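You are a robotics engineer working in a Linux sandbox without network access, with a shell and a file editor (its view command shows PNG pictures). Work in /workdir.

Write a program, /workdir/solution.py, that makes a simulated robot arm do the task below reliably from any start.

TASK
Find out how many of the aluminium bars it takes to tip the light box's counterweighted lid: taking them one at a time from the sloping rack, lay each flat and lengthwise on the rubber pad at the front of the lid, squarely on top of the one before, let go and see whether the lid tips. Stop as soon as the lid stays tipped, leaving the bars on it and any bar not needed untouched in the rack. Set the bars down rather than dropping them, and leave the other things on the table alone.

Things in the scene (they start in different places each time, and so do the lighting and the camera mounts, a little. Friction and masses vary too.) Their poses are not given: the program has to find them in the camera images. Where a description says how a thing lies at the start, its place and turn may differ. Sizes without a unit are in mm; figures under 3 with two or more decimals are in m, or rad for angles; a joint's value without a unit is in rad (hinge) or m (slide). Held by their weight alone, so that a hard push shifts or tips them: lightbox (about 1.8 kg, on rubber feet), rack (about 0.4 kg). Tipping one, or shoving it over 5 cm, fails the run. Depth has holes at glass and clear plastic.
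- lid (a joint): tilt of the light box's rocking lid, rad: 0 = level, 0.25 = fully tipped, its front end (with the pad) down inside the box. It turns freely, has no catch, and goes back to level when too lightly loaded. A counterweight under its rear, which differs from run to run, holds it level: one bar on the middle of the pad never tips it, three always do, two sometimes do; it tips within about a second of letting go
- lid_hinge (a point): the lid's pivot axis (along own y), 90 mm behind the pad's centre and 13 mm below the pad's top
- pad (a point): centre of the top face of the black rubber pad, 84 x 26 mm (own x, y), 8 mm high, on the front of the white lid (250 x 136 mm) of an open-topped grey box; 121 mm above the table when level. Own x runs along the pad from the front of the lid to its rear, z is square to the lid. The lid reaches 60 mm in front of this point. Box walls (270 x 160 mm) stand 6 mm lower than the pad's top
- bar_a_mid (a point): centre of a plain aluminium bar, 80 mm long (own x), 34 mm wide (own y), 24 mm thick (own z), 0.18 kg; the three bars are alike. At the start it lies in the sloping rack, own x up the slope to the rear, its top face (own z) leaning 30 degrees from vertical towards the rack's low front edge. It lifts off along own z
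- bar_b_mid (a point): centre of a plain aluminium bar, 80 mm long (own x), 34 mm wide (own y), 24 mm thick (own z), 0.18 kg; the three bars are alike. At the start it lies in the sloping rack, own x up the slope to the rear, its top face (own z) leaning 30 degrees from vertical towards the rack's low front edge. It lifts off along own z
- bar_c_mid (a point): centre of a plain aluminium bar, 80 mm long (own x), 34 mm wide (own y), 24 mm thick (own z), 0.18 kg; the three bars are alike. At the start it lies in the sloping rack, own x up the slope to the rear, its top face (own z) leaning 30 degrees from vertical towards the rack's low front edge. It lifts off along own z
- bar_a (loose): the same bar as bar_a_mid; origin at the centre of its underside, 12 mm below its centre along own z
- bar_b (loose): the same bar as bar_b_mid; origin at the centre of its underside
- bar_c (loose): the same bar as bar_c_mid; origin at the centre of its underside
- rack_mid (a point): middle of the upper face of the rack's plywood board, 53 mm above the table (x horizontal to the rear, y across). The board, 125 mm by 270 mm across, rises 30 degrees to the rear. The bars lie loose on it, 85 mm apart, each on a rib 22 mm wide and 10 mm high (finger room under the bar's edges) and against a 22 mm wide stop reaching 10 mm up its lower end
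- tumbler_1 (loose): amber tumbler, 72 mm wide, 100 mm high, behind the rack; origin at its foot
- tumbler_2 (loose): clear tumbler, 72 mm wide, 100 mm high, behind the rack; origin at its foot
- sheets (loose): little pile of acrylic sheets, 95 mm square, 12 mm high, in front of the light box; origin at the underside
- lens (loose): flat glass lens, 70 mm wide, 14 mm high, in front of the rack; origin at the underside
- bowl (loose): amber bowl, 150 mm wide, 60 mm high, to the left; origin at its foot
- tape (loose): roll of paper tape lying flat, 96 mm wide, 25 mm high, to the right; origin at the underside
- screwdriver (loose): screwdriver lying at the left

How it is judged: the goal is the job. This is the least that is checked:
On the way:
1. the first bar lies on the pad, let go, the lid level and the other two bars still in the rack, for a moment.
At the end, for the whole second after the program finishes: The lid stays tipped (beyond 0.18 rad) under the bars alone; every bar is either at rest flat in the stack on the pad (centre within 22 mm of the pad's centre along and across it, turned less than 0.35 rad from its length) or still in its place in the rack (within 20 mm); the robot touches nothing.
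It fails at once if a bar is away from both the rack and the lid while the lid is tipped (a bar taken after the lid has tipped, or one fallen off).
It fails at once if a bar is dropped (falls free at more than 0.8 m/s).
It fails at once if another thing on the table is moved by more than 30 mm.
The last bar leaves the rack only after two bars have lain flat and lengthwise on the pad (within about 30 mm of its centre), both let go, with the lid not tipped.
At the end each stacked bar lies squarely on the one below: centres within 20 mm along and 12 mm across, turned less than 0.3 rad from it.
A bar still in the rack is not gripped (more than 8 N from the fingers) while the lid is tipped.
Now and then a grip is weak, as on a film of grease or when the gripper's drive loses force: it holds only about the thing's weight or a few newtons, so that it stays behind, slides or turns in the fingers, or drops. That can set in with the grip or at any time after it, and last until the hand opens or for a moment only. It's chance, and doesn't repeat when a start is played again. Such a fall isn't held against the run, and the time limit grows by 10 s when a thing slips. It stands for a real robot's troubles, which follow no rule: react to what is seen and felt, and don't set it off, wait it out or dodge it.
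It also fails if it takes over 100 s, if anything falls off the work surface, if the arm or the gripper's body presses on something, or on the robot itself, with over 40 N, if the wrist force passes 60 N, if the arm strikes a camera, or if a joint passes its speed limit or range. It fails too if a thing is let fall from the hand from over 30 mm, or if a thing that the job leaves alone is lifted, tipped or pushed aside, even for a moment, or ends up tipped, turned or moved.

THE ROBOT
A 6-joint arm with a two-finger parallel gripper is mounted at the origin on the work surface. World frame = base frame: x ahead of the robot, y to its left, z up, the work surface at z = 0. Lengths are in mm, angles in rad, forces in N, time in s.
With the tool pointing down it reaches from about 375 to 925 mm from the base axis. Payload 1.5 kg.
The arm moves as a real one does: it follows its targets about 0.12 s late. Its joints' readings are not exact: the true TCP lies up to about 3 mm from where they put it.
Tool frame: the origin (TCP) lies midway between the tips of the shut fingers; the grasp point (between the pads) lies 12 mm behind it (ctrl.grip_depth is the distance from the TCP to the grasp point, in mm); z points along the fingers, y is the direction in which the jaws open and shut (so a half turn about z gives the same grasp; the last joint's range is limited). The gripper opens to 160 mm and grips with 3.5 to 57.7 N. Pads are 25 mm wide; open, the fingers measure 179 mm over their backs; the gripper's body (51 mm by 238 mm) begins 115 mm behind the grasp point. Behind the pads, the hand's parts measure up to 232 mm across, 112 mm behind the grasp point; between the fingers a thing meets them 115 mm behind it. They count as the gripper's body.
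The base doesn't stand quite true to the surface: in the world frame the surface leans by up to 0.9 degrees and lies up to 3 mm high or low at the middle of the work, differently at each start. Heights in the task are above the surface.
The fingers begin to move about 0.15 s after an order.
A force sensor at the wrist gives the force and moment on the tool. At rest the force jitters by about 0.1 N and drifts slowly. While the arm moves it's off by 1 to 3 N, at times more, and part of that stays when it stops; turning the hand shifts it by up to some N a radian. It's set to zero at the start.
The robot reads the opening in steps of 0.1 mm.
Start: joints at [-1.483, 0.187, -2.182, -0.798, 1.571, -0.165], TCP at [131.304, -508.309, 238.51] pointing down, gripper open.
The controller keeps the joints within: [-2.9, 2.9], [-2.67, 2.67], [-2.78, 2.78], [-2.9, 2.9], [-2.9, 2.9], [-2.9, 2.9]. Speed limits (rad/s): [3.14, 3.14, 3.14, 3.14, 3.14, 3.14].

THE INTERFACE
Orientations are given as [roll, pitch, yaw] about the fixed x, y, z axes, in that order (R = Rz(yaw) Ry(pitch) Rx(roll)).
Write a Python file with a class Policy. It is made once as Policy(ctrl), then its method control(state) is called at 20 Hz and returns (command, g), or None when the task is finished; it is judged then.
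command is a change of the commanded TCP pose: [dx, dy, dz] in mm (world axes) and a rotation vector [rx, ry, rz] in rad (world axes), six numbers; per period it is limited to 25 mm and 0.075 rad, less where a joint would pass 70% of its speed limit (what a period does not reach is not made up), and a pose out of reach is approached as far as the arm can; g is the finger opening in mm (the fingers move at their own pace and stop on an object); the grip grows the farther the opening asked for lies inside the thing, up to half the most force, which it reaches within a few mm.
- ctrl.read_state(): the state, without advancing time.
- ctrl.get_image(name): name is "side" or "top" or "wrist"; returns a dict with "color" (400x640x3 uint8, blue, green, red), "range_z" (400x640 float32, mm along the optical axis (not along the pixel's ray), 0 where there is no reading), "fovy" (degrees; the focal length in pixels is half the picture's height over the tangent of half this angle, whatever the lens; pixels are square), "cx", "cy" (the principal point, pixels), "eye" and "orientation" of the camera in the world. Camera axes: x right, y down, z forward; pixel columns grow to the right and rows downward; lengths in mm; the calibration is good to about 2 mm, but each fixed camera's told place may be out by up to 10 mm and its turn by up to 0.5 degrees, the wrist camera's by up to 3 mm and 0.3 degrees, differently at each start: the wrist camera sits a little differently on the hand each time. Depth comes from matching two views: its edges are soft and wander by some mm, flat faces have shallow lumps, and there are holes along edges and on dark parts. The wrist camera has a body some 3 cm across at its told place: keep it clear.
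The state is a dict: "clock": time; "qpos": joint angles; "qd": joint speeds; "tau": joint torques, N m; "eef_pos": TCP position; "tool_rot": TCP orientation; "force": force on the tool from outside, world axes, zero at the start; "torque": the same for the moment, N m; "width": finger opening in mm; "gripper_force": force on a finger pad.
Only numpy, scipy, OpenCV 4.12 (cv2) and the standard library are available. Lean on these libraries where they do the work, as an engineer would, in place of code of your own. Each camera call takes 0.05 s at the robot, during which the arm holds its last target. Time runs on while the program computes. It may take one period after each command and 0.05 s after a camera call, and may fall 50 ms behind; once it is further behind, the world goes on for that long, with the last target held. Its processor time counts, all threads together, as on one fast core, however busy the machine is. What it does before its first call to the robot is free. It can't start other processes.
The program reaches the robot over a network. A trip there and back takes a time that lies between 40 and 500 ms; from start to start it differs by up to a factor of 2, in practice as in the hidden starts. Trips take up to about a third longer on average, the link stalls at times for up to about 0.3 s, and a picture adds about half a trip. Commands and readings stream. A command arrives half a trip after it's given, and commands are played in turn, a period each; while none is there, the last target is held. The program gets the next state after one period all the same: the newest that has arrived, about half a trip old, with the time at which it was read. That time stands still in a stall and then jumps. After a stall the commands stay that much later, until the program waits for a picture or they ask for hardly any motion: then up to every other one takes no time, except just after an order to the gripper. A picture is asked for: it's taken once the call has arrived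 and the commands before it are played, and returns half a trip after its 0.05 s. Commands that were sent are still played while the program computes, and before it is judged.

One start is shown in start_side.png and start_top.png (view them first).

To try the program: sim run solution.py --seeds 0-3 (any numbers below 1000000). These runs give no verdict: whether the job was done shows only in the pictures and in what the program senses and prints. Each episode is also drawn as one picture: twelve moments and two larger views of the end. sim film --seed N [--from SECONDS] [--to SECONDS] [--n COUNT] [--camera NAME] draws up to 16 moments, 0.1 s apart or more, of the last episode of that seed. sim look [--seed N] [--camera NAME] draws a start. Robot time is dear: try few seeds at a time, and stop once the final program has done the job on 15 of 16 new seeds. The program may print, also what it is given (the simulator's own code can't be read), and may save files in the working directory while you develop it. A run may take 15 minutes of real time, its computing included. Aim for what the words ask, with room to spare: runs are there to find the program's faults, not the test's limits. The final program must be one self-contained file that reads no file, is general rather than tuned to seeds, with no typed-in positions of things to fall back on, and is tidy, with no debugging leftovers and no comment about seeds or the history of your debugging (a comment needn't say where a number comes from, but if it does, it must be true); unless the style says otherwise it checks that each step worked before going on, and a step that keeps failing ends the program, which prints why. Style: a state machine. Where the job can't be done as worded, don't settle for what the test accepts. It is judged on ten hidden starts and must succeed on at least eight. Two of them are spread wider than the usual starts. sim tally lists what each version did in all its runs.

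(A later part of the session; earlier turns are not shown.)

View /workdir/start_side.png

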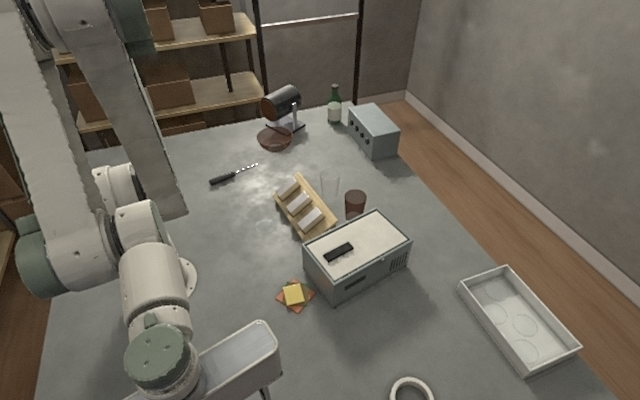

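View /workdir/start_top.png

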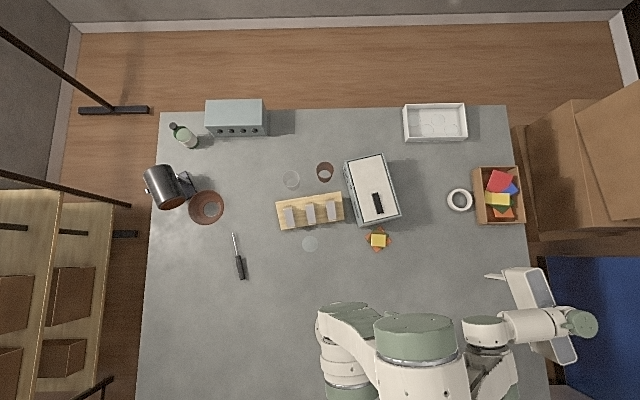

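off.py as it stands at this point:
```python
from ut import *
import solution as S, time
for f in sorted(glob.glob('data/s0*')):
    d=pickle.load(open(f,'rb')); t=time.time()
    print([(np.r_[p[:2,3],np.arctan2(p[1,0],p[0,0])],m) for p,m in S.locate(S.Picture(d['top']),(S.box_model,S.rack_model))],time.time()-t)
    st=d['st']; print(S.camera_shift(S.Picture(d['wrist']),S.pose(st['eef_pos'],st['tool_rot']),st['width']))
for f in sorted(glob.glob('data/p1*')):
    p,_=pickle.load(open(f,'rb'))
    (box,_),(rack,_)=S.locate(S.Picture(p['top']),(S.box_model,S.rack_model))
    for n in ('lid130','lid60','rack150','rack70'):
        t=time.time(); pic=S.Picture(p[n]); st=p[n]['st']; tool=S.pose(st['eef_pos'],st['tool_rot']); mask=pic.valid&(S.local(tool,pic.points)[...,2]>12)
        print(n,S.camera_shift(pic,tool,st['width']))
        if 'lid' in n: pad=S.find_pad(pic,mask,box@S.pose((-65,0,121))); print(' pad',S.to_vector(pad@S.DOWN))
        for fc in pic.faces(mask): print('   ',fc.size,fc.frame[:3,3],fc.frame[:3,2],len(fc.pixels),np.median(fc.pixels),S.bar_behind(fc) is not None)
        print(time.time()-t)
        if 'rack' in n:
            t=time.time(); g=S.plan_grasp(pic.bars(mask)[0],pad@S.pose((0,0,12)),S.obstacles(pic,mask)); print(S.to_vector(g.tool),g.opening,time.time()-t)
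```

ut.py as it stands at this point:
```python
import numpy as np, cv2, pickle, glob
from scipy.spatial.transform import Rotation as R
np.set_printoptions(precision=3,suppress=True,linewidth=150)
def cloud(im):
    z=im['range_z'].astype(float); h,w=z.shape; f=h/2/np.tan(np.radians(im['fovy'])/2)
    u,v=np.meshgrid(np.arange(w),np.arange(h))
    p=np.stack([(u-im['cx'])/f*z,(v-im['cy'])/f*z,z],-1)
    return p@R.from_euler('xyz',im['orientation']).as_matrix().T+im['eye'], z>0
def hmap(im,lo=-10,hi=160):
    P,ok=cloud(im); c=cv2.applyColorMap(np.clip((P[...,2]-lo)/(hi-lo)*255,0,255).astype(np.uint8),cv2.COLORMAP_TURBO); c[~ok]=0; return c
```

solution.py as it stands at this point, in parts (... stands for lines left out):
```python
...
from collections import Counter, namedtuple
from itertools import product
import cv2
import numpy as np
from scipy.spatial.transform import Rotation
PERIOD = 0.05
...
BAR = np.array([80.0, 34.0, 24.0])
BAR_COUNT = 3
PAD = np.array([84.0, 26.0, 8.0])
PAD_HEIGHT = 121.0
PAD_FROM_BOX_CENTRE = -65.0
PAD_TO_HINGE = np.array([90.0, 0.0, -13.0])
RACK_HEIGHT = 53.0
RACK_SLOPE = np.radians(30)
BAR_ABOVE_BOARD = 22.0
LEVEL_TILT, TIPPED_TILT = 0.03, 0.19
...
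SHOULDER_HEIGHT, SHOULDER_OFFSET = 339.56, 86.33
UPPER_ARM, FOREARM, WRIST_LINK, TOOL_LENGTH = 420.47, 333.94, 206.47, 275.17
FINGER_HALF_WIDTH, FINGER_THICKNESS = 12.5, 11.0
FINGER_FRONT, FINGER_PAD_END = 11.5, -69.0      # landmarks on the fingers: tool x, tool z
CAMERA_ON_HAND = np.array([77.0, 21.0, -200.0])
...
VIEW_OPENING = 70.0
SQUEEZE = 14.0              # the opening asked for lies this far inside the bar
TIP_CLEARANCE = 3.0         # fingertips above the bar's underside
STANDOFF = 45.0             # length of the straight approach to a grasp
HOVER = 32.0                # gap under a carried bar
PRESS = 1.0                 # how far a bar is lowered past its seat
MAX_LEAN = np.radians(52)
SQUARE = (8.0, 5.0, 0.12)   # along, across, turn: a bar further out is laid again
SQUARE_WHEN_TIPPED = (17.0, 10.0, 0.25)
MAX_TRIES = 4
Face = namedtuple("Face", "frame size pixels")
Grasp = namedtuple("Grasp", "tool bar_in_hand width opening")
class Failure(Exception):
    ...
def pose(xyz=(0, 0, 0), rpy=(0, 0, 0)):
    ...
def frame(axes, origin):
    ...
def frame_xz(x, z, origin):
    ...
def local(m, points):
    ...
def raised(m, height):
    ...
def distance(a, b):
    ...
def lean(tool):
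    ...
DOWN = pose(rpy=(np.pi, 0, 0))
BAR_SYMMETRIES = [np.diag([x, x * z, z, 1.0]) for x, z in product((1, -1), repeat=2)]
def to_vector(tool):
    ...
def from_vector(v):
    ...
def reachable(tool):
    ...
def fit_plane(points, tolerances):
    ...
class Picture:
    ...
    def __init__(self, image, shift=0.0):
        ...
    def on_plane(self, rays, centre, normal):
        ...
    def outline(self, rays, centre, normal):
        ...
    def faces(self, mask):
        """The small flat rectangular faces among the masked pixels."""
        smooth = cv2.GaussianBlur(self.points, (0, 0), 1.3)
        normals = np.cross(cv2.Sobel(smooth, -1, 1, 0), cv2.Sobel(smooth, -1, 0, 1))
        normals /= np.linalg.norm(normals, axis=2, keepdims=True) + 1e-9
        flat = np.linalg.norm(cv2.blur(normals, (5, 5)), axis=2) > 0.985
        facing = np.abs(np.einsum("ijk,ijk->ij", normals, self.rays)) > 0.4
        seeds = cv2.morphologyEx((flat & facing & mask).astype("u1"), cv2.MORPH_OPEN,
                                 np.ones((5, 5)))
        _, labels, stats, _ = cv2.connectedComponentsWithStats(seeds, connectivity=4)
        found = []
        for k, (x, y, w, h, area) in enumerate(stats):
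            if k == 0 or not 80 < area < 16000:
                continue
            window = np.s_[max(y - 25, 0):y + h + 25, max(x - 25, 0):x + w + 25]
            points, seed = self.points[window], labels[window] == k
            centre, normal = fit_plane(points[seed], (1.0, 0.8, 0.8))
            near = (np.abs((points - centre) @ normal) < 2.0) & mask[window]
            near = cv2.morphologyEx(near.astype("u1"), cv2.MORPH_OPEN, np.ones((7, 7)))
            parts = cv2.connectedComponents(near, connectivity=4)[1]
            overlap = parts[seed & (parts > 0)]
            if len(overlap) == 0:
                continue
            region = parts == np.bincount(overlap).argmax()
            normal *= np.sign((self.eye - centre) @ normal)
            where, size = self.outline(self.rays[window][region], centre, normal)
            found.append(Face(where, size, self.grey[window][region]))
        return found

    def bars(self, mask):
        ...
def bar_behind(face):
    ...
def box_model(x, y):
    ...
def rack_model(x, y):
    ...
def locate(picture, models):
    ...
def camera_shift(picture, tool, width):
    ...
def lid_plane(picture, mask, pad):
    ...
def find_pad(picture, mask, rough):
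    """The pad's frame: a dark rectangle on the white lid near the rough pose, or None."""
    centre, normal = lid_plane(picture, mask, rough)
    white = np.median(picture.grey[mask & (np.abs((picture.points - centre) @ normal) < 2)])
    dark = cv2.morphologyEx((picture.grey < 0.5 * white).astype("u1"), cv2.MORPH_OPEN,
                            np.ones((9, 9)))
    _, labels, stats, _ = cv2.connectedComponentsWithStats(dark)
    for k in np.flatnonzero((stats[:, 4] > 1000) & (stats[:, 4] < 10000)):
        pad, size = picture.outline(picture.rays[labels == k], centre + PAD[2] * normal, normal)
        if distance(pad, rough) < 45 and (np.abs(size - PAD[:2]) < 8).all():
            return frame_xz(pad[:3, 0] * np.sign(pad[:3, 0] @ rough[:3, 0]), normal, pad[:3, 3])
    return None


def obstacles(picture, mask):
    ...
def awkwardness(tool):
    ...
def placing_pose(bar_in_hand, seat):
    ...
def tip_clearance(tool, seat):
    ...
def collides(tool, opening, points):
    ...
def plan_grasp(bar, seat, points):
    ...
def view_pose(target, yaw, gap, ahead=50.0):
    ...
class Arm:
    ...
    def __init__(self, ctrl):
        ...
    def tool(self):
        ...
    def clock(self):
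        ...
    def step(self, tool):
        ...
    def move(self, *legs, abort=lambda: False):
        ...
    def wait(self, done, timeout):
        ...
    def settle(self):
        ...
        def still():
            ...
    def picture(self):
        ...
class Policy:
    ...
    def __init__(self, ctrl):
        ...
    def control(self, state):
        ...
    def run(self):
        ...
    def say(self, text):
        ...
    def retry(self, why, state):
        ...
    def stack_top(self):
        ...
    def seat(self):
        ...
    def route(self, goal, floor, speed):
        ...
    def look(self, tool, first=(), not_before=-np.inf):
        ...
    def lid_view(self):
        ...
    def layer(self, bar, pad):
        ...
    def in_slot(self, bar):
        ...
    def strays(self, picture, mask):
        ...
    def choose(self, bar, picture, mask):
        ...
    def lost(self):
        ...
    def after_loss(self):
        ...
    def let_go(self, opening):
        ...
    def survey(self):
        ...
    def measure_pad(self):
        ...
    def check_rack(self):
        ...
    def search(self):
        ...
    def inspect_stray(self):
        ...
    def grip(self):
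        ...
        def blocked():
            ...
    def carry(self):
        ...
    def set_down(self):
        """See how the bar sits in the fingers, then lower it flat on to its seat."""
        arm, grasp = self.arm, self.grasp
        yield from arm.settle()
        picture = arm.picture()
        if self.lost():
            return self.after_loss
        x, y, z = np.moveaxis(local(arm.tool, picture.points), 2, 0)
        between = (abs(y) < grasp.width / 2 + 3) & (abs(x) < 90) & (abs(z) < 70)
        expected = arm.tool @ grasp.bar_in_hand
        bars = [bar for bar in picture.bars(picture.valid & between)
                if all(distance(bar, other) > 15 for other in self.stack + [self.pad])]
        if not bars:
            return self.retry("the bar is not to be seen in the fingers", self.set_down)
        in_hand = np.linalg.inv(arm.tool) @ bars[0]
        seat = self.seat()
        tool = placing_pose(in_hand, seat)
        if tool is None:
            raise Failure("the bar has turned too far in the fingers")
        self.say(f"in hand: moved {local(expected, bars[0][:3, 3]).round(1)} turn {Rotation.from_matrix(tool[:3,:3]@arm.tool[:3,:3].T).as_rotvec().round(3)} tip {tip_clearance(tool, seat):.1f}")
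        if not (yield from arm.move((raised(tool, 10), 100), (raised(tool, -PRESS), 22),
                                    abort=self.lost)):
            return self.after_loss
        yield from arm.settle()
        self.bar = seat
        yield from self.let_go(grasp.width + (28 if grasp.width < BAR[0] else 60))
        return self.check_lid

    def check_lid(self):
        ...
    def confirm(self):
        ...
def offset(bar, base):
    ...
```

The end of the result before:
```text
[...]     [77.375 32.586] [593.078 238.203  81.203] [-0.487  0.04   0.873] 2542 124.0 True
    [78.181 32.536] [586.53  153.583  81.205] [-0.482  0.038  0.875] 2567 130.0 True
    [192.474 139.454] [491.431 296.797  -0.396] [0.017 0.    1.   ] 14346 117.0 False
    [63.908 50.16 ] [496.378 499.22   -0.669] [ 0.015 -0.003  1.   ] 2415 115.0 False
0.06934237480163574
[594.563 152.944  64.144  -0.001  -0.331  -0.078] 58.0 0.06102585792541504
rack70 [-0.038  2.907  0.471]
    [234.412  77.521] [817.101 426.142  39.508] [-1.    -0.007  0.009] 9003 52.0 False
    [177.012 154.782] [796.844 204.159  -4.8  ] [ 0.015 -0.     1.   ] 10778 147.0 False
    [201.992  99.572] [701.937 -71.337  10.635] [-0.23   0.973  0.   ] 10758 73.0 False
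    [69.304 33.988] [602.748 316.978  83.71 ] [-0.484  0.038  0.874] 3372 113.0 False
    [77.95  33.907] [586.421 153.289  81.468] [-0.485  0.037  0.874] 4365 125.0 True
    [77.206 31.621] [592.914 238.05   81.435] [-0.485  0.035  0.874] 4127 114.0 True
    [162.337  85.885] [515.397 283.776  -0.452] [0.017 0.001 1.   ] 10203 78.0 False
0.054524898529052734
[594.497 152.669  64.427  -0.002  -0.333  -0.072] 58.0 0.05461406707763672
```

```bash
cd /workdir; python3 - <<'E'
s=open('solution.py').read()
s=s.replace('''            where, size = self.outline(self.rays[window][region], centre, normal)
''','''            ring = (cv2.dilate(region.astype("u1"), np.ones((15, 15))) > 0) & ~region & mask[window]
            if not ring.any() or np.mean((points[ring] - centre) @ normal < -2) < 0.7:
                continue
            where, size = self.outline(self.rays[window][region], centre, normal)
''')
s=s.replace('"""The small flat rectangular faces among the masked pixels."""','"""The small flat faces among the masked pixels that stand out from their surroundings."""')
s=s.replace('''    white = np.median(picture.grey[mask & (np.abs((picture.points - centre) @ normal) < 2)])
    dark = cv2.morphologyEx((picture.grey < 0.5 * white).astype("u1"), cv2.MORPH_OPEN,
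                            np.ones((9, 9)))
''','''    height = (picture.points - centre) @ normal
    white = np.median(picture.grey[mask & (np.abs(height) < 2)])
    dark = (picture.grey < 0.6 * white) & ((np.abs(height - PAD[2]) < 3.5) | ~picture.valid)
    dark = cv2.morphologyEx(dark.astype("u1"), cv2.MORPH_CLOSE, np.ones((3, 3)))
    dark = cv2.morphologyEx(dark, cv2.MORPH_OPEN, np.ones((9, 9)))
''')
s=s.replace('''        between = (abs(y) < grasp.width / 2 + 3) & (abs(x) < 90) & (abs(z) < 70)
''','''        hand = (z < -75) | ((abs(y) > grasp.width / 2 - 1) & (abs(x) < 16) & (z < 3))
''')
s=s.replace('''picture.bars(picture.valid & between)
                if all(distance(bar, other) > 15 for other in self.stack + [self.pad])]''','''picture.bars(picture.valid & ~hand) if distance(bar, arm.tool) < 45
                and all(distance(bar, other) > 15 for other in self.stack + [self.pad])]''')
open('solution.py','w').write(s)
E
cat > dbg_tail.py <<'E'

import pickle as _pk
_Policy=Policy
class _Ctrl:
    def __init__(s,c,o): s.c=c; s.o=o
    def read_state(s): return s.c.read_state()
    def get_image(s,n):
        im=s.c.get_image(n); s.o.pics.append((n,s.o.name(),im,s.c.read_state())); return im
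class Policy(_Policy):
    def __init__(s,ctrl):
        s.pics=[]; s.log=[]; super().__init__(_Ctrl(ctrl,s))
    def name(s):
        g=s.machine.gi_frame
        return g.f_locals['state'].__name__ if g and g.f_locals.get('state') else '-'
    def control(s,st):
        try: r=super().control(st)
        except Exception:
            import traceback; traceback.print_exc(); print(traceback.format_exc()); r=None
        s.log.append((s.name(),st,s.arm.target,s.arm.opening))
        if r is None:
            tag='%d_%d'%tuple(s.pics[0][2]['eye'][:2]*10); print('tag',tag,'shift',s.arm.camera_shift.round(1),'pad',to_vector(s.pad@DOWN).round(2),'rack',to_vector(s.rack@DOWN).round(2))
            _pk.dump(dict(pics=s.pics,log=s.log,pad=s.pad,rack=s.rack,slots=s.slots,shift=s.arm.camera_shift),open(f'/workdir/data/r_{tag}.pk','wb'))
        return r
E
cat > go.sh <<'E'
cat solution.py dbg_tail.py $2 > dbg.py; sim run dbg.py --seeds $1
E
OMP_NUM_THREADS=1 python3 off.py | grep -E "True|pad"; sh go.sh 0-1
```

```text
 pad [515.357 281.302 124.626   0.014   0.005  -0.236]
    [80.327 25.114] [505.595 -46.029  72.563] [ 0.008  1.    -0.012] 1280 116.0 True
    [81.042 34.896] [500.119 -61.341  81.665] [-0.5   -0.007  0.866] 1740 86.0 True
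    [83.646 26.29 ] [515.722 281.275 124.816] [ 0.006 -0.013  1.   ] 2341 44.0 True
 pad [515.57  280.699 125.167   0.013   0.006  -0.242]
    [83.938 26.24 ] [515.551 280.853 125.312] [ 0.002 -0.015  1.   ] 3572 43.0 True
    [77.86  32.223] [ 498.851 -153.591   83.358] [-0.499 -0.022  0.866] 2515 120.0 True
    [78.121 32.509] [ 499.09  -232.087   82.108] [-0.504 -0.008  0.863] 2287 130.0 True
    [78.559 33.232] [ 499.302 -232.35    82.894] [-0.498 -0.015  0.867] 3682 109.0 True
    [79.999 32.109] [ 497.843 -154.019   83.431] [-0.5   -0.018  0.866] 4212 113.0 True
    [72.412 34.381] [499.99  -62.804  86.499] [-0.499 -0.011  0.867] 3431 143.0 True
 pad [ 596.114 -177.464  119.981    0.005    0.013    0.228]
    [80.632 26.122] [589.917 136.226  72.828] [-0.078 -0.997 -0.003] 1255 88.0 True
    [82.878 25.402] [ 596.606 -177.24   120.122] [ 0.015 -0.003  1.   ] 2277 64.0 True
 pad [ 595.869 -178.001  120.219    0.006    0.013    0.23 ]
    [73.13  22.249] [572.504 104.542  39.5  ] [-0.496  0.033  0.867] 808 113.0 True
    [83.948 25.73 ] [ 596.431 -177.663  120.374] [0.015 0.    1.   ] 3615 56.0 True
    [77.328 33.509] [598.711 317.068  81.207] [-0.484  0.042  0.874] 2516 121.0 True
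    [77.375 32.586] [593.078 238.203  81.203] [-0.487  0.04   0.873] 2542 124.0 True
    [78.181 32.536] [586.53  153.583  81.205] [-0.482  0.038  0.875] 2567 130.0 True
    [77.95  33.907] [586.421 153.289  81.468] [-0.485  0.037  0.874] 4365 125.0 True
    [77.206 31.621] [592.914 238.05   81.435] [-0.485  0.035  0.874] 4127 114.0 True
seed 0: ran (48.31 s, 0.57 s of it while the program computed)
  peaks (forces smoothed over 0.04 s; joint_speed as a share of its limit): {'wrist_N': 8.75, 'joint_speed': 0.68}
  printed:
    [ 13.9 s] in hand: moved [-1.5  0.   0.6] turn [-0.    -0.006  0.008] tip 2.5
    [ 17.8 s] layer 0 [[0.5  1.31 0.01]] z 12.3
    [ 17.8 s] 1 on the pad, lid at -0.000 rad
    [ 27.6 s] in hand: moved [-0.6  0.2  1.6] turn [-0.018 -0.003 -0.003] tip 1.4
    [ 31.7 s] layer 1 [[0.2  3.24 0.01]
     [0.73 1.79 0.01]] z 36.0
    [ 31.7 s] 2 on the pad, lid at -0.000 rad
    [ 41.9 s] in hand: moved [-1.3  0.1  1.7] turn [ 0.002 -0.006 -0.002] tip 1.3
    [ 45.9 s] layer 2 [[0.12 4.18 0.01]
     [0.03 0.87 0.02]] z 60.1
    [ 45.9 s] 3 on the pad, lid at 0.251 rad
    [ 46.9 s] done: it takes 3 bars to tip the lid
    tag 3004_523 shift [ 0.6 -0.   0.5] pad [ 5.1608e+02  2.8105e+02  1.2427e+02  1.0000e-02  1.0000e-02 -2.3000e-01] rack [ 5.225e+02 -1.525e+02  5.300e+01 -0.000e+00 -5.200e-01  0.000e+00]
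seed 1: ran (45.77 s, 0.7 s of it while the program computed)
  peaks (forces smoothed over 0.04 s; joint_speed as a share of its limit): {'wrist_N': 6.44, 'joint_speed': 0.5}
  printed:
    [ 12.8 s] in hand: moved [-0.6  0.3  1.1] turn [-0.004 -0.006 -0.009] tip 1.9
    [ 16.8 s] layer 0 [[0.32 0.57 0.  ]] z 12.1
    [ 16.8 s] 1 on the pad, lid at -0.000 rad
    [ 26.0 s] in hand: moved [-0.4 -0.3  0.9] turn [ 0.005 -0.002 -0.002] tip 2.1
    [ 29.9 s] layer 1 [[0.35 1.74 0.  ]
     [0.66 1.19 0.  ]] z 36.0
    [ 29.9 s] 2 on the pad, lid at 0.014 rad
    [ 39.6 s] in hand: moved [ 0.1 -0.1  0. ] turn [-0.008  0.002  0.003] tip 2.9
    [ 43.5 s] layer 2 [[1.36 1.49 0.  ]
     [1.06 0.32 0.  ]] z 60.2
    [ 43.5 s] 3 on the pad, lid at 0.251 rad
    [ 44.4 s] done: it takes 3 bars to tip the lid
    tag 3095_858 shift [0.  3.1 0.3] pad [ 5.9666e+02 -1.8039e+02  1.1985e+02  1.0000e-02  1.0000e-02  2.3000e-01] rack [ 6.075e+02  2.375e+02  5.300e+01 -0.000e+00 -5.200e-01 -7.000e-02]
seed 0 drawn, picture: /workdir/pics/film_8_0.png
seed 1 drawn, picture: /workdir/pics/film_8_1.png
2 run
```

View /workdir/pics/film_8_0.png

```bash
cd /workdir; cat > tr.py <<'E'
from ut import *; import sys
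d=pickle.load(open(f'data/r_{sys.argv[1]}.pk','rb')); a,b=map(float,sys.argv[2:4]); k=int(sys.argv[4]) if len(sys.argv)>4 else 2
for n,st,t,g in d['log'][::k]:
    if a<=st['clock']<=b: print('%-10s %.2f'%(n,st['clock']),st['eef_pos'].round(1),(st['eef_pos']-t[:3,3]).round(1),'F',st['force'].round(1),'g %.0f w %.1f gf %.1f'%(g,st['width'],st['gripper_force']))
E
python3 tr.py 3004_523 21 32; python3 tr.py 3095_858 25 30
```

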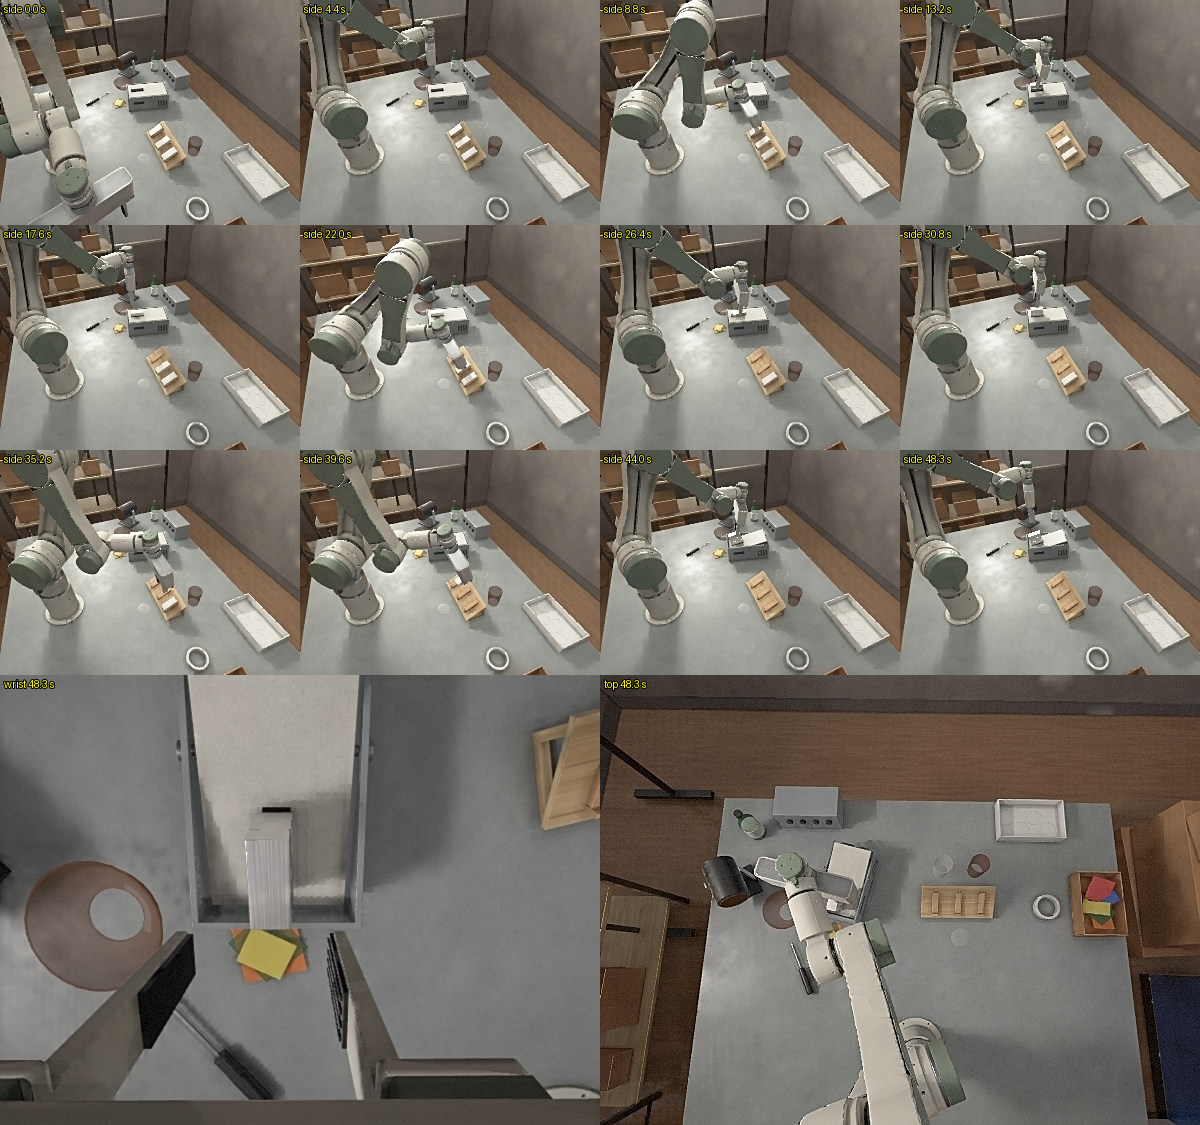

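```text
grip       21.05 [ 470.4 -154.1  169.4] [-15.2  -0.9  45.5] F [-2.  -0.5  0.4] g 58 w 58.2 gf 0.0
grip       21.15 [ 476.9 -154.5  154.2] [-13.6  -1.2  40.7] F [-1.  -0.3  0.4] g 58 w 58.0 gf 0.0
grip       21.25 [ 483.3 -154.9  138. ] [-9.6 -1.5 29.4] F [-0.6 -0.5 -0.1] g 58 w 58.0 gf 0.0
grip       21.35 [ 488.4 -155.1  122.7] [-4.5 -1.7 14.2] F [-1.4 -0.8 -0.5] g 58 w 58.0 gf 0.0
grip       21.45 [ 491.6 -155.1  110.6] [-1.4 -1.7  2.2] F [-1.7 -0.6 -1.4] g 58 w 58.0 gf 0.0
grip       21.55 [ 492.7 -154.9  105. ] [-0.2 -1.5 -3.4] F [-2.1 -0.3 -2.1] g 58 w 58.0 gf 0.0
grip       21.65 [ 494.5 -155.   107.6] [ 1.5 -1.6 -0.8] F [-1.3  0.1 -0.1] g 58 w 58.0 gf 0.0
grip       21.74 [ 494.6 -154.9  109.6] [ 1.7 -1.5  1.1] F [-1.4 -0.5 -0.4] g 58 w 58.0 gf 0.0
grip       21.84 [ 494.3 -154.6  110.1] [ 1.4 -1.2  1.7] F [-1.1 -0.2 -0.3] g 58 w 58.0 gf 0.0
grip       21.95 [ 493.9 -154.2  109.9] [-0.1 -0.   0.4] F [-1.4 -0.4 -0.4] g 58 w 58.0 gf 0.0
grip       22.05 [ 493.7 -154.1  109.9] [-1.3  0.   3.4] F [-1.4 -0.4 -0.3] g 58 w 58.0 gf 0.0
grip       22.14 [ 493.6 -154.   109.8] [-3.2  0.   8.7] F [-1.2 -0.4 -0.3] g 58 w 58.0 gf 0.0
grip       22.25 [ 493.5 -153.9  108.9] [-5.7  0.1 14.6] F [-1.8 -0.5  0. ] g 58 w 58.0 gf 0.0
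grip       22.35 [ 494.2 -153.9  105.4] [-7.5 -0.1 18.6] F [-1.6 -0.1 -0.1] g 58 w 58.0 gf 0.0
grip       22.44 [ 496.  -153.9  100.1] [-8.2 -0.2 20.7] F [-1.5 -0.3 -0.2] g 58 w 58.0 gf 0.0
grip       22.55 [ 498.4 -153.6   92.2] [-7.9  0.  19.2] F [-1.5 -0.7 -0.9] g 58 w 58.0 gf 0.0
grip       22.65 [ 500.9 -153.3   84.4] [-6.9  0.2 16.1] F [-1.7 -0.6 -0.3] g 58 w 58.0 gf 0.0
grip       22.75 [ 503.3 -153.    77.1] [-5.2  0.4 10.8] F [-1.3 -0.2 -0.4] g 58 w 58.0 gf 0.0
grip       22.85 [ 505.4 -152.9   70.9] [-3.2  0.6  4.7] F [-1.  -0.3 -0.8] g 58 w 58.0 gf 0.0
grip       22.95 [ 506.8 -152.8   66.6] [-1.7  0.7  0.4] F [-1.4 -0.4 -0.7] g 58 w 58.0 gf 0.0
grip       23.05 [ 507.5 -152.8   65. ] [-1.1  0.7 -1.2] F [-1.5 -0.8 -0.4] g 58 w 58.0 gf 0.0
grip       23.15 [ 507.8 -152.9   65.3] [-0.8  0.6 -0.9] F [-1.3 -0.6 -0.2] g 20 w 58.0 gf 0.0
grip       23.25 [ 507.7 -152.9   65.3] [-0.8  0.6 -0.9] F [-1.5 -0.6 -0.3] g 20 w 58.0 gf 0.0
grip       23.35 [ 507.7 -152.9   65.3] [-0.8  0.6 -1. ] F [-1.4 -0.4 -0.5] g 20 w 58.0 gf 0.0
grip       23.45 [ 507.7 -152.9   65.3] [-0.8  0.6 -1. ] F [-1.6 -0.5 -0.5] g 20 w 57.2 gf 0.0
grip       23.53 [ 507.7 -152.9   65.3] [-0.8  0.6 -0.9] F [-1.5 -0.4 -0.4] g 20 w 45.4 gf 0.0
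carry      23.65 [ 507.6 -153.7   65.4] [ 0.3 -0.2 -3. ] F [-2.6 -1.8  0.9] g 20 w 33.9 gf 28.7
carry      23.74 [ 507.6 -153.7   65.4] [ 3.4 -0.2 -8.4] F [-2.6 -1.6  1.1] g 20 w 33.9 gf 28.7
carry      23.81 [ 507.6 -153.7   65.4] [  7.3  -0.2 -15.1] F [-2.5 -1.7  0.6] g 20 w 33.9 gf 28.7
carry      23.95 [ 506.5 -152.2   67.3] [  9.9   1.3 -19.7] F [-0.4 -0.2 -3.1] g 20 w 33.9 gf 28.7
carry      24.04 [ 503.5 -152.2   72.4] [  9.5   1.2 -23.5] F [-1.3 -0.2 -2.9] g 20 w 33.9 gf 28.7
carry      24.06 [ 502.9 -152.2   73.5] [  9.3   1.2 -34.2] F [-1.4 -0.4 -3.1] g 20 w 33.9 gf 28.7
carry      24.06 [ 502.9 -152.2   73.5] [  9.3   1.2 -49.4] F [-1.4 -0.4 -3.1] g 20 w 33.9 gf 28.7
carry      24.34 [ 495.1 -153.2   91.2] [  1.5   0.3 -48.9] F [-1.2 -0.9 -0.9] g 20 w 33.9 gf 28.7
carry      24.45 [ 494.2 -152.9   90.1] [  0.6   0.5 -67.1] F [-1.2 -0.9 -3. ] g 20 w 33.9 gf 28.7
carry      24.54 [ 491.8 -152.4   94.2] [ -1.7   0.3 -77.7] F [-1.9 -0.6 -3.4] g 20 w 33.9 gf 28.7
carry      24.65 [ 491.6 -152.4  108.1] [ -2.3  -5.8 -73.9] F [-2.  -0.4 -2.8] g 20 w 33.9 gf 28.7
carry      24.75 [ 491.8 -152.4  124.3] [ -2.7 -17.7 -61.1] F [-1.9 -0.7 -3. ] g 20 w 33.9 gf 28.7
carry      24.85 [ 491.9 -152.5  142.2] [ -3.4 -34.6 -43.2] F [-1.1 -0.6 -2.6] g 20 w 33.9 gf 28.7
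carry      24.93 [ 491.6 -152.2  156.6] [ -4.7 -55.4 -28.8] F [-1.5 -0.  -2.1] g 20 w 33.9 gf 28.7
carry      25.04 [ 491.1 -151.3  172.3] [ -6.5 -79.3 -13.1] F [-1.8 -2.1 -2.1] g 20 w 33.9 gf 28.7
carry      25.15 [ 491.6 -143.9  182.7] [ -7.3 -99.7  -2.8] F [-1.9 -1.9 -1.1] g 20 w 33.9 gf 28.7
carry      25.25 [ 491.9 -130.9  184.9] [  -8.4 -116.7   -0.6] F [-0.8 -2.5 -1.3] g 20 w 33.9 gf 28.7
carry      25.34 [ 491.9 -114.4  183.5] [ -10.1 -131.9   -1.9] F [-2.4 -1.5 -2.4] g 20 w 33.9 gf 28.7
carry      25.44 [492.6 -92.5 182.8] [ -10.9 -142.7   -2.6] F [-1.7 -1.1 -2.8] g 20 w 33.9 gf 28.7
carry      25.54 [493.7 -67.2 182.6] [ -11.4 -150.3   -2.8] F [-1.  -1.3 -2.6] g 20 w 33.9 gf 28.7
carry      25.64 [495.  -39.1 182.6] [ -11.8 -154.7   -2.9] F [-1.8 -0.7 -2.3] g 20 w 33.9 gf 28.7
carry      25.75 [496.5  -6.2 182.6] [ -11.8 -153.3   -2.9] F [-2.2 -0.5 -0.8] g 20 w 33.9 gf 28.7
carry      25.84 [497.8  22.9 182.6] [ -11.9 -153.9   -2.9] F [-1.4 -1.  -1.7] g 20 w 33.9 gf 28.7
carry      25.94 [499.3  55.4 182.6] [ -11.8 -148.8   -2.9] F [-1.  -0.7 -1.9] g 20 w 33.9 gf 28.7
carry      26.04 [500.8  88.1 182.5] [ -11.5 -140.4   -2.9] F [-1.7 -1.2 -2. ] g 20 w 33.9 gf 28.7
carry      26.15 [502.7 122.7 183.1] [ -10.6 -126.3   -2.3] F [-0.7 -0.6 -1.8] g 20 w 33.9 gf 28.7
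carry      26.25 [504.1 153.5 183. ] [  -9.9 -111.6   -2.5] F [-1.4 -0.6 -1.3] g 20 w 33.9 gf 28.7
carry      26.35 [505.4 182.4 182.7] [ -9.2 -93.6  -2.7] F [-1.  -0.8 -1.8] g 20 w 33.9 gf 28.7
carry      26.45 [506.7 208.9 182.4] [ -8.2 -72.4  -3. ] F [-0.9 -0.2 -1.9] g 20 w 33.9 gf 28.7
set_down   26.55 [507.7 232.1 182.2] [ -7.1 -49.5  -3.3] F [-1.   0.4 -2.1] g 20 w 33.9 gf 28.7
set_down   26.65 [508.6 251.4 181.9] [ -6.2 -30.2  -3.6] F [-1.1  0.9 -1.5] g 20 w 33.9 gf 28.7
set_down   26.75 [509.3 266.2 181.7] [ -5.5 -15.4  -3.8] F [-1.1 -0.1 -1.9] g 20 w 33.9 gf 28.7
set_down   26.85 [510.2 275.9 181.8] [-4.6 -5.7 -3.7] F [-2.4  0.6 -2.2] g 20 w 33.9 gf 28.7
set_down   26.92 [511.6 279.5 182.5] [-3.3 -2.1 -2.9] F [-1.1  0.8 -1.8] g 20 w 33.9 gf 28.7
set_down   26.92 [511.6 279.5 182.5] [-3.3 -2.1 -2.9] F [-1.1  0.8 -1.8] g 20 w 33.9 gf 28.7
set_down   27.15 [513.1 281.1 183.8] [-1.8 -0.5 -1.7] F [-1.2 -0.4 -1.8] g 20 w 33.9 gf 28.7
set_down   27.23 [513.6 281.4 184.1] [-1.3 -0.2 -1.3] F [-1.2 -0.  -1.9] g 20 w 33.9 gf 28.7
set_down   27.62 [514.  282.1 184.3] [0.1 0.5 3.3] F [-1.2 -0.2 -1.6] g 20 w 33.9 gf 28.7
set_down   27.73 [514.  282.1 184.3] [-0.   0.4 10.7] F [-1.3 -0.1 -1.8] g 20 w 33.9 gf 28.7
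set_down   27.82 [514.  282.2 184.2] [-0.2  0.4 18.1] F [-1.3 -0.3 -1.4] g 20 w 33.9 gf 28.7
set_down   27.93 [515.6 282.7 181.8] [ 1.2  0.9 20.5] F [-1.1 -0.5 -0.5] g 20 w 33.9 gf 28.7
set_down   28.02 [515.2 282.6 173.9] [ 0.8  0.8 14.2] F [-0.7 -0.1 -1.1] g 20 w 33.9 gf 28.7
set_down   28.12 [513.6 282.2 164.8] [-0.8  0.4  7. ] F [-1.4  0.3 -2.2] g 20 w 33.9 gf 28.7
set_down   28.22 [513.4 282.2 160.2] [-1.   0.4  4.6] F [-1.9  0.  -2.6] g 20 w 33.9 gf 28.7
set_down   28.32 [514.6 282.5 159.5] [0.3 0.7 6. ] F [-1.4  0.  -1.5] g 20 w 33.9 gf 28.7
set_down   28.42 [515.4 282.7 158.6] [1.  0.9 6.8] F [-1.5 -0.1 -0.9] g 20 w 33.9 gf 28.7
set_down   28.42 [515.4 282.7 158.6] [1.  0.9 7.7] F [-1.5 -0.1 -0.9] g 20 w 33.9 gf 28.7
set_down   28.42 [515.4 282.7 158.6] [1.  0.9 7.8] F [-1.5 -0.1 -0.9] g 20 w 33.9 gf 28.7
set_down   28.72 [514.4 282.4 153.4] [0.1 0.6 2.6] F [-1.   0.1 -1.7] g 20 w 33.9 gf 28.7
set_down   28.82 [514.8 282.5 153.7] [0.4 0.7 2.9] F [-1.6 -0.1 -1.6] g 20 w 33.9 gf 28.7
set_down   28.93 [515.2 282.6 153. ] [0.8 0.8 2.2] F [-1.  -0.2 -1. ] g 20 w 33.9 gf 28.7
set_down   29.02 [514.9 282.8 152. ] [0.5 1.  1.2] F [-4.2 -0.6  4. ] g 20 w 33.9 gf 28.7
set_down   29.12 [514.8 282.9 151.5] [0. 0. 0.] F [-4.6 -0.6  4.3] g 62 w 33.9 gf 28.7
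set_down   29.23 [514.8 282.9 151.5] [ 0. -0. -0.] F [-5.2 -0.9  4.4] g 62 w 33.9 gf 28.7
set_down   29.32 [514.8 282.9 151.4] [-0.  -0.  -0.1] F [-4.9 -0.4  4.6] g 62 w 33.9 gf 28.7
set_down   29.42 [514.7 282.9 151.3] [-0.1  0.  -0.2] F [-4.6 -0.2  4.6] g 62 w 33.9 gf 28.7
set_down   29.52 [515.  281.8 150.8] [ 0.2 -1.1 -0.8] F [-1.3 -0.6 -0.4] g 62 w 43.5 gf 0.0
set_down   29.62 [514.8 282.2 150.7] [-0.2 -0.7 -1.8] F [-1.6  0.3 -0.2] g 62 w 58.8 gf 0.0
set_down   29.72 [514.9 282.  150.6] [-1.2 -0.6 -8.5] F [-1.3 -0.3 -0.1] g 62 w 61.5 gf 0.0
set_down   29.82 [514.9 282.  150.7] [ -3.   -0.1 -19. ] F [-1.2 -0.   0.3] g 62 w 61.9 gf 0.0
set_down   29.93 [514.4 282.  150.5] [ -5.5   0.3 -30.6] F [-0.8  0.4 -0.2] g 62 w 62.0 gf 0.0
set_down   30.02 [512.9 281.3 153.5] [ -8.7   0.  -37.3] F [-2.1 -0.4 -1.5] g 62 w 62.0 gf 0.0
set_down   30.12 [516.3 281.7 165.1] [ -6.    0.7 -30.6] F [-1.5 -0.1  0.5] g 62 w 62.0 gf 0.0
check_lid  30.15 [517.4 281.8 168.5] [ -4.5   0.6 -28.3] F [-1.7 -0.4  0.4] g 70 w 62.0 gf 0.0
check_lid  30.15 [517.4 281.8 168.5] [ -0.9  -0.1 -34.6] F [-1.7 -0.4  0.4] g 70 w 62.0 gf 0.0
check_lid  30.43 [523.5 281.5 195. ] [ 11.4  -1.5 -18.6] F [-0.6 -0.2  1.6] g 70 w 62.0 gf 0.0
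check_lid  30.52 [521.4 280.5 193.7] [ 16.6  -4.  -32.6] F [-1.7 -0.7 -0.6] g 70 w 62.0 gf 0.0
check_lid  30.62 [521.2 280.2 194.4] [ 23.8  -5.6 -44.6] F [-1.2 -0.2 -0.8] g 70 w 62.0 gf 0.0
check_lid  30.73 [520.2 279.5 199.2] [ 28.9  -7.6 -50.5] F [-0.7 -0.4 -1. ] g 70 w 67.7 gf 0.0
check_lid  30.82 [514.3 281.  208.8] [ 26.9  -6.8 -47.5] F [-0.9 -0.3 -0.4] g 70 w 69.7 gf 0.0
check_lid  30.92 [507.9 282.8 220.5] [ 21.   -5.1 -36.7] F [-1.1 -0.6 -0.2] g 70 w 69.9 gf 0.0
check_lid  31.02 [500.4 284.6 234. ] [ 13.5  -3.3 -23.2] F [-1.7 -0.   0.2] g 70 w 69.9 gf 0.0
check_lid  31.12 [493.  286.4 247.2] [  6.1  -1.5 -10.1] F [-1.8 -0.3  0.5] g 70 w 69.9 gf 0.0
check_lid  31.23 [488.4 287.7 255.6] [ 1.5 -0.2 -1.7] F [-1.6 -0.   0.9] g 70 w 69.9 gf 0.0
check_lid  31.32 [486.9 288.  258. ] [0.  0.1 0.7] F [-1.6  0.   0.5] g 70 w 69.9 gf 0.0
check_lid  31.43 [486.7 287.2 256.9] [-0.2 -0.7 -0.3] F [-1.3 -0.7 -0.4] g 70 w 69.9 gf 0.0
check_rack 31.81 [486.9 287.3 256.5] [ 0.4  4.4 -0. ] F [-1.3 -0.1  0.3] g 70 w 69.9 gf 0.0
check_rack 31.90 [486.8 287.3 256.4] [ 1.2 17.1  0.7] F [-1.3 -0.2 -0.3] g 70 w 69.9 gf 0.0
carry      25.08 [ 592.3 -137.3  180. ] [-3.8 41.2 -1. ] F [ 1.2  1.1 -1.2] g 20 w 33.9 gf 28.8
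carry      25.18 [ 592.7 -155.8  179.8] [-3.5 25.2 -1.2] F [ 0.8  0.8 -2. ] g 20 w 33.9 gf 28.8
set_down   25.28 [ 593.  -169.3  179.6] [-3.1 11.6 -1.4] F [ 0.7  0.6 -1.8] g 20 w 33.9 gf 28.8
set_down   25.39 [ 594.  -178.   179.7] [-2.1  3.  -1.3] F [ 0.1  0.3 -1.8] g 20 w 33.9 gf 28.8
set_down   25.49 [ 594.5 -179.8  179.7] [-1.6  1.2 -1.3] F [ 0.6  1.2 -2. ] g 20 w 33.9 gf 28.8
set_down   25.59 [ 594.5 -179.8  179.6] [-1.6  1.2 -1.4] F [ 0.3  1.7 -2. ] g 20 w 33.9 gf 28.8
set_down   25.69 [ 594.9 -180.1  179.8] [-1.2  0.9 -1.2] F [ 0.7  1.6 -2. ] g 20 w 33.9 gf 28.8
set_down   26.07 [ 595.2 -181.   179.9] [ 0.  -0.7  3.2] F [ 0.7  1.4 -1.9] g 20 w 33.9 gf 28.8
set_down   26.17 [ 595.2 -181.   179.9] [-0.2 -0.3 10.4] F [ 0.4  1.5 -2. ] g 20 w 33.9 gf 28.8
set_down   26.27 [ 595.5 -181.2  179.5] [-0.2 -0.1 17.4] F [ 0.5  1.4 -1.5] g 20 w 33.9 gf 28.8
set_down   26.37 [ 596.8 -182.   176.9] [ 1.  -0.8 19.4] F [ 0.3  1.4 -0.9] g 20 w 33.9 gf 28.8
set_down   26.48 [ 596.1 -182.   168. ] [ 0.3 -0.7 12. ] F [ 0.5  1.9 -2.2] g 20 w 33.9 gf 28.8
set_down   26.57 [ 594.7 -181.9  159.4] [-1.1 -0.6  5.4] F [ 0.1  1.3 -3.1] g 20 w 33.9 gf 28.8
set_down   26.68 [ 594.8 -182.1  155.7] [-0.9 -0.8  3.9] F [ 0.1  1.1 -2.4] g 20 w 33.9 gf 28.8
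set_down   26.77 [ 596.2 -182.5  155.7] [ 0.5 -1.2  5.9] F [ 0.5  1.1 -1.1] g 20 w 33.9 gf 28.8
set_down   26.88 [ 596.6 -182.7  154.3] [ 0.8 -1.4  6.2] F [ 0.2  1.4 -1.4] g 20 w 33.9 gf 28.8
set_down   26.98 [ 596.1 -182.4  151.6] [ 0.3 -1.1  4.4] F [ 0.1  1.5 -1.9] g 20 w 33.9 gf 28.8
set_down   27.07 [ 595.9 -182.3  149.3] [ 0.1 -1.   2.2] F [ 0.5  1.5 -1.9] g 20 w 33.9 gf 28.8
set_down   27.18 [ 596.1 -182.5  148.2] [ 0.3 -1.2  1.1] F [-1.2  1.6  1.6] g 20 w 33.9 gf 28.8
set_down   27.27 [ 596.5 -182.7  148. ] [ 0.7 -1.4  0.9] F [-1.1  1.7  2. ] g 20 w 33.9 gf 28.8
set_down   27.38 [ 596.4 -182.7  147.8] [0. 0. 0.] F [-1.3  1.5  2.1] g 62 w 33.9 gf 28.8
set_down   27.48 [ 596.4 -182.7  147.8] [-0.1 -0.  -0.1] F [-1.2  1.4  2.4] g 62 w 33.9 gf 28.8
set_down   27.57 [ 596.3 -182.7  147.6] [-0.2 -0.  -0.2] F [-1.2  1.2  2.4] g 62 w 33.9 gf 28.8
set_down   27.68 [ 596.3 -182.4  147.3] [-0.1  0.4 -0.5] F [1.  1.3 0.3] g 62 w 36.2 gf 0.0
set_down   27.77 [ 595.9 -182.1  146.8] [-0.5  0.6 -1.1] F [ 0.2  1.5 -0.1] g 62 w 51.1 gf 0.0
set_down   27.88 [ 596.  -182.1  146.8] [-1.1  0.5 -4.7] F [ 0.4  1.5 -0.1] g 62 w 60.9 gf 0.0
set_down   27.97 [ 595.9 -182.2  146.8] [ -2.8   0.1 -13.6] F [ 0.4  1.5 -0.1] g 62 w 61.8 gf 0.0
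set_down   28.07 [ 595.6 -181.9  146.7] [ -5.3  -0.  -25. ] F [ 1.1  1.4 -0. ] g 62 w 62.0 gf 0.0
set_down   28.17 [ 594.1 -181.4  148.9] [ -8.8   0.1 -33.8] F [-0.2  1.6 -2.1] g 62 w 62.0 gf 0.0
set_down   28.27 [ 597.9 -181.8  161.1] [ -6.4  -0.6 -29.2] F [ 0.3  0.3 -0.5] g 62 w 62.0 gf 0.0
set_down   28.38 [ 601.6 -181.9  174.5] [ -3.   -0.7 -17.6] F [0.5 0.9 0.1] g 62 w 62.0 gf 0.0
check_lid  28.48 [ 603.8 -181.6  185.2] [  1.2  -0.1 -10.2] F [1.  1.2 0.9] g 70 w 62.0 gf 0.0
check_lid  28.57 [ 605.2 -181.4  191.6] [  7.8   1.  -12.3] F [0.7 1.1 1.1] g 70 w 62.0 gf 0.0
check_lid  28.67 [ 604.5 -180.8  192.3] [ 14.3   2.7 -23.4] F [ 1.1  0.8 -0.6] g 70 w 62.0 gf 0.0
check_lid  28.77 [ 600.5 -179.4  195. ] [ 18.2   5.3 -33.6] F [ 1.6  1.8 -0.9] g 70 w 68.0 gf 0.0
check_lid  28.88 [ 594.8 -181.   204.9] [ 19.8   5.  -35.5] F [1.1 1.3 0.1] g 70 w 69.7 gf 0.0
check_lid  28.98 [ 587.7 -182.4  217.9] [ 18.    4.4 -31.3] F [0.7 1.6 0.2] g 70 w 69.9 gf 0.0
check_lid  29.07 [ 580.5 -183.8  230.1] [ 13.1   3.4 -22.7] F [ 0.5  1.5 -0.2] g 70 w 69.9 gf 0.0
check_lid  29.17 [ 573.5 -185.2  242.1] [  6.    2.  -10.8] F [-0.3  1.5  0.6] g 70 w 69.9 gf 0.0
check_lid  29.27 [ 568.7 -186.2  250.6] [ 1.2  0.9 -2.2] F [-0.8  1.   0.6] g 70 w 69.9 gf 0.0
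check_lid  29.37 [ 567.2 -186.7  253.4] [-0.3  0.4  0.5] F [-0.2  1.3  0.7] g 70 w 69.9 gf 0.0
check_lid  29.48 [ 566.9 -186.5  252.4] [-0.5  0.7 -0.5] F [-0.   1.4 -0.2] g 70 w 69.9 gf 0.0
check_lid  29.57 [ 567.2 -186.5  252.1] [-0.  -0.1 -0.3] F [0.5 1.3 0.3] g 70 w 69.9 gf 0.0
check_rack 29.90 [ 567.  -186.6  251.8] [ 0.1 -4.7 -0.2] F [0.4 1.3 0. ] g 70 w 69.9 gf 0.0
```

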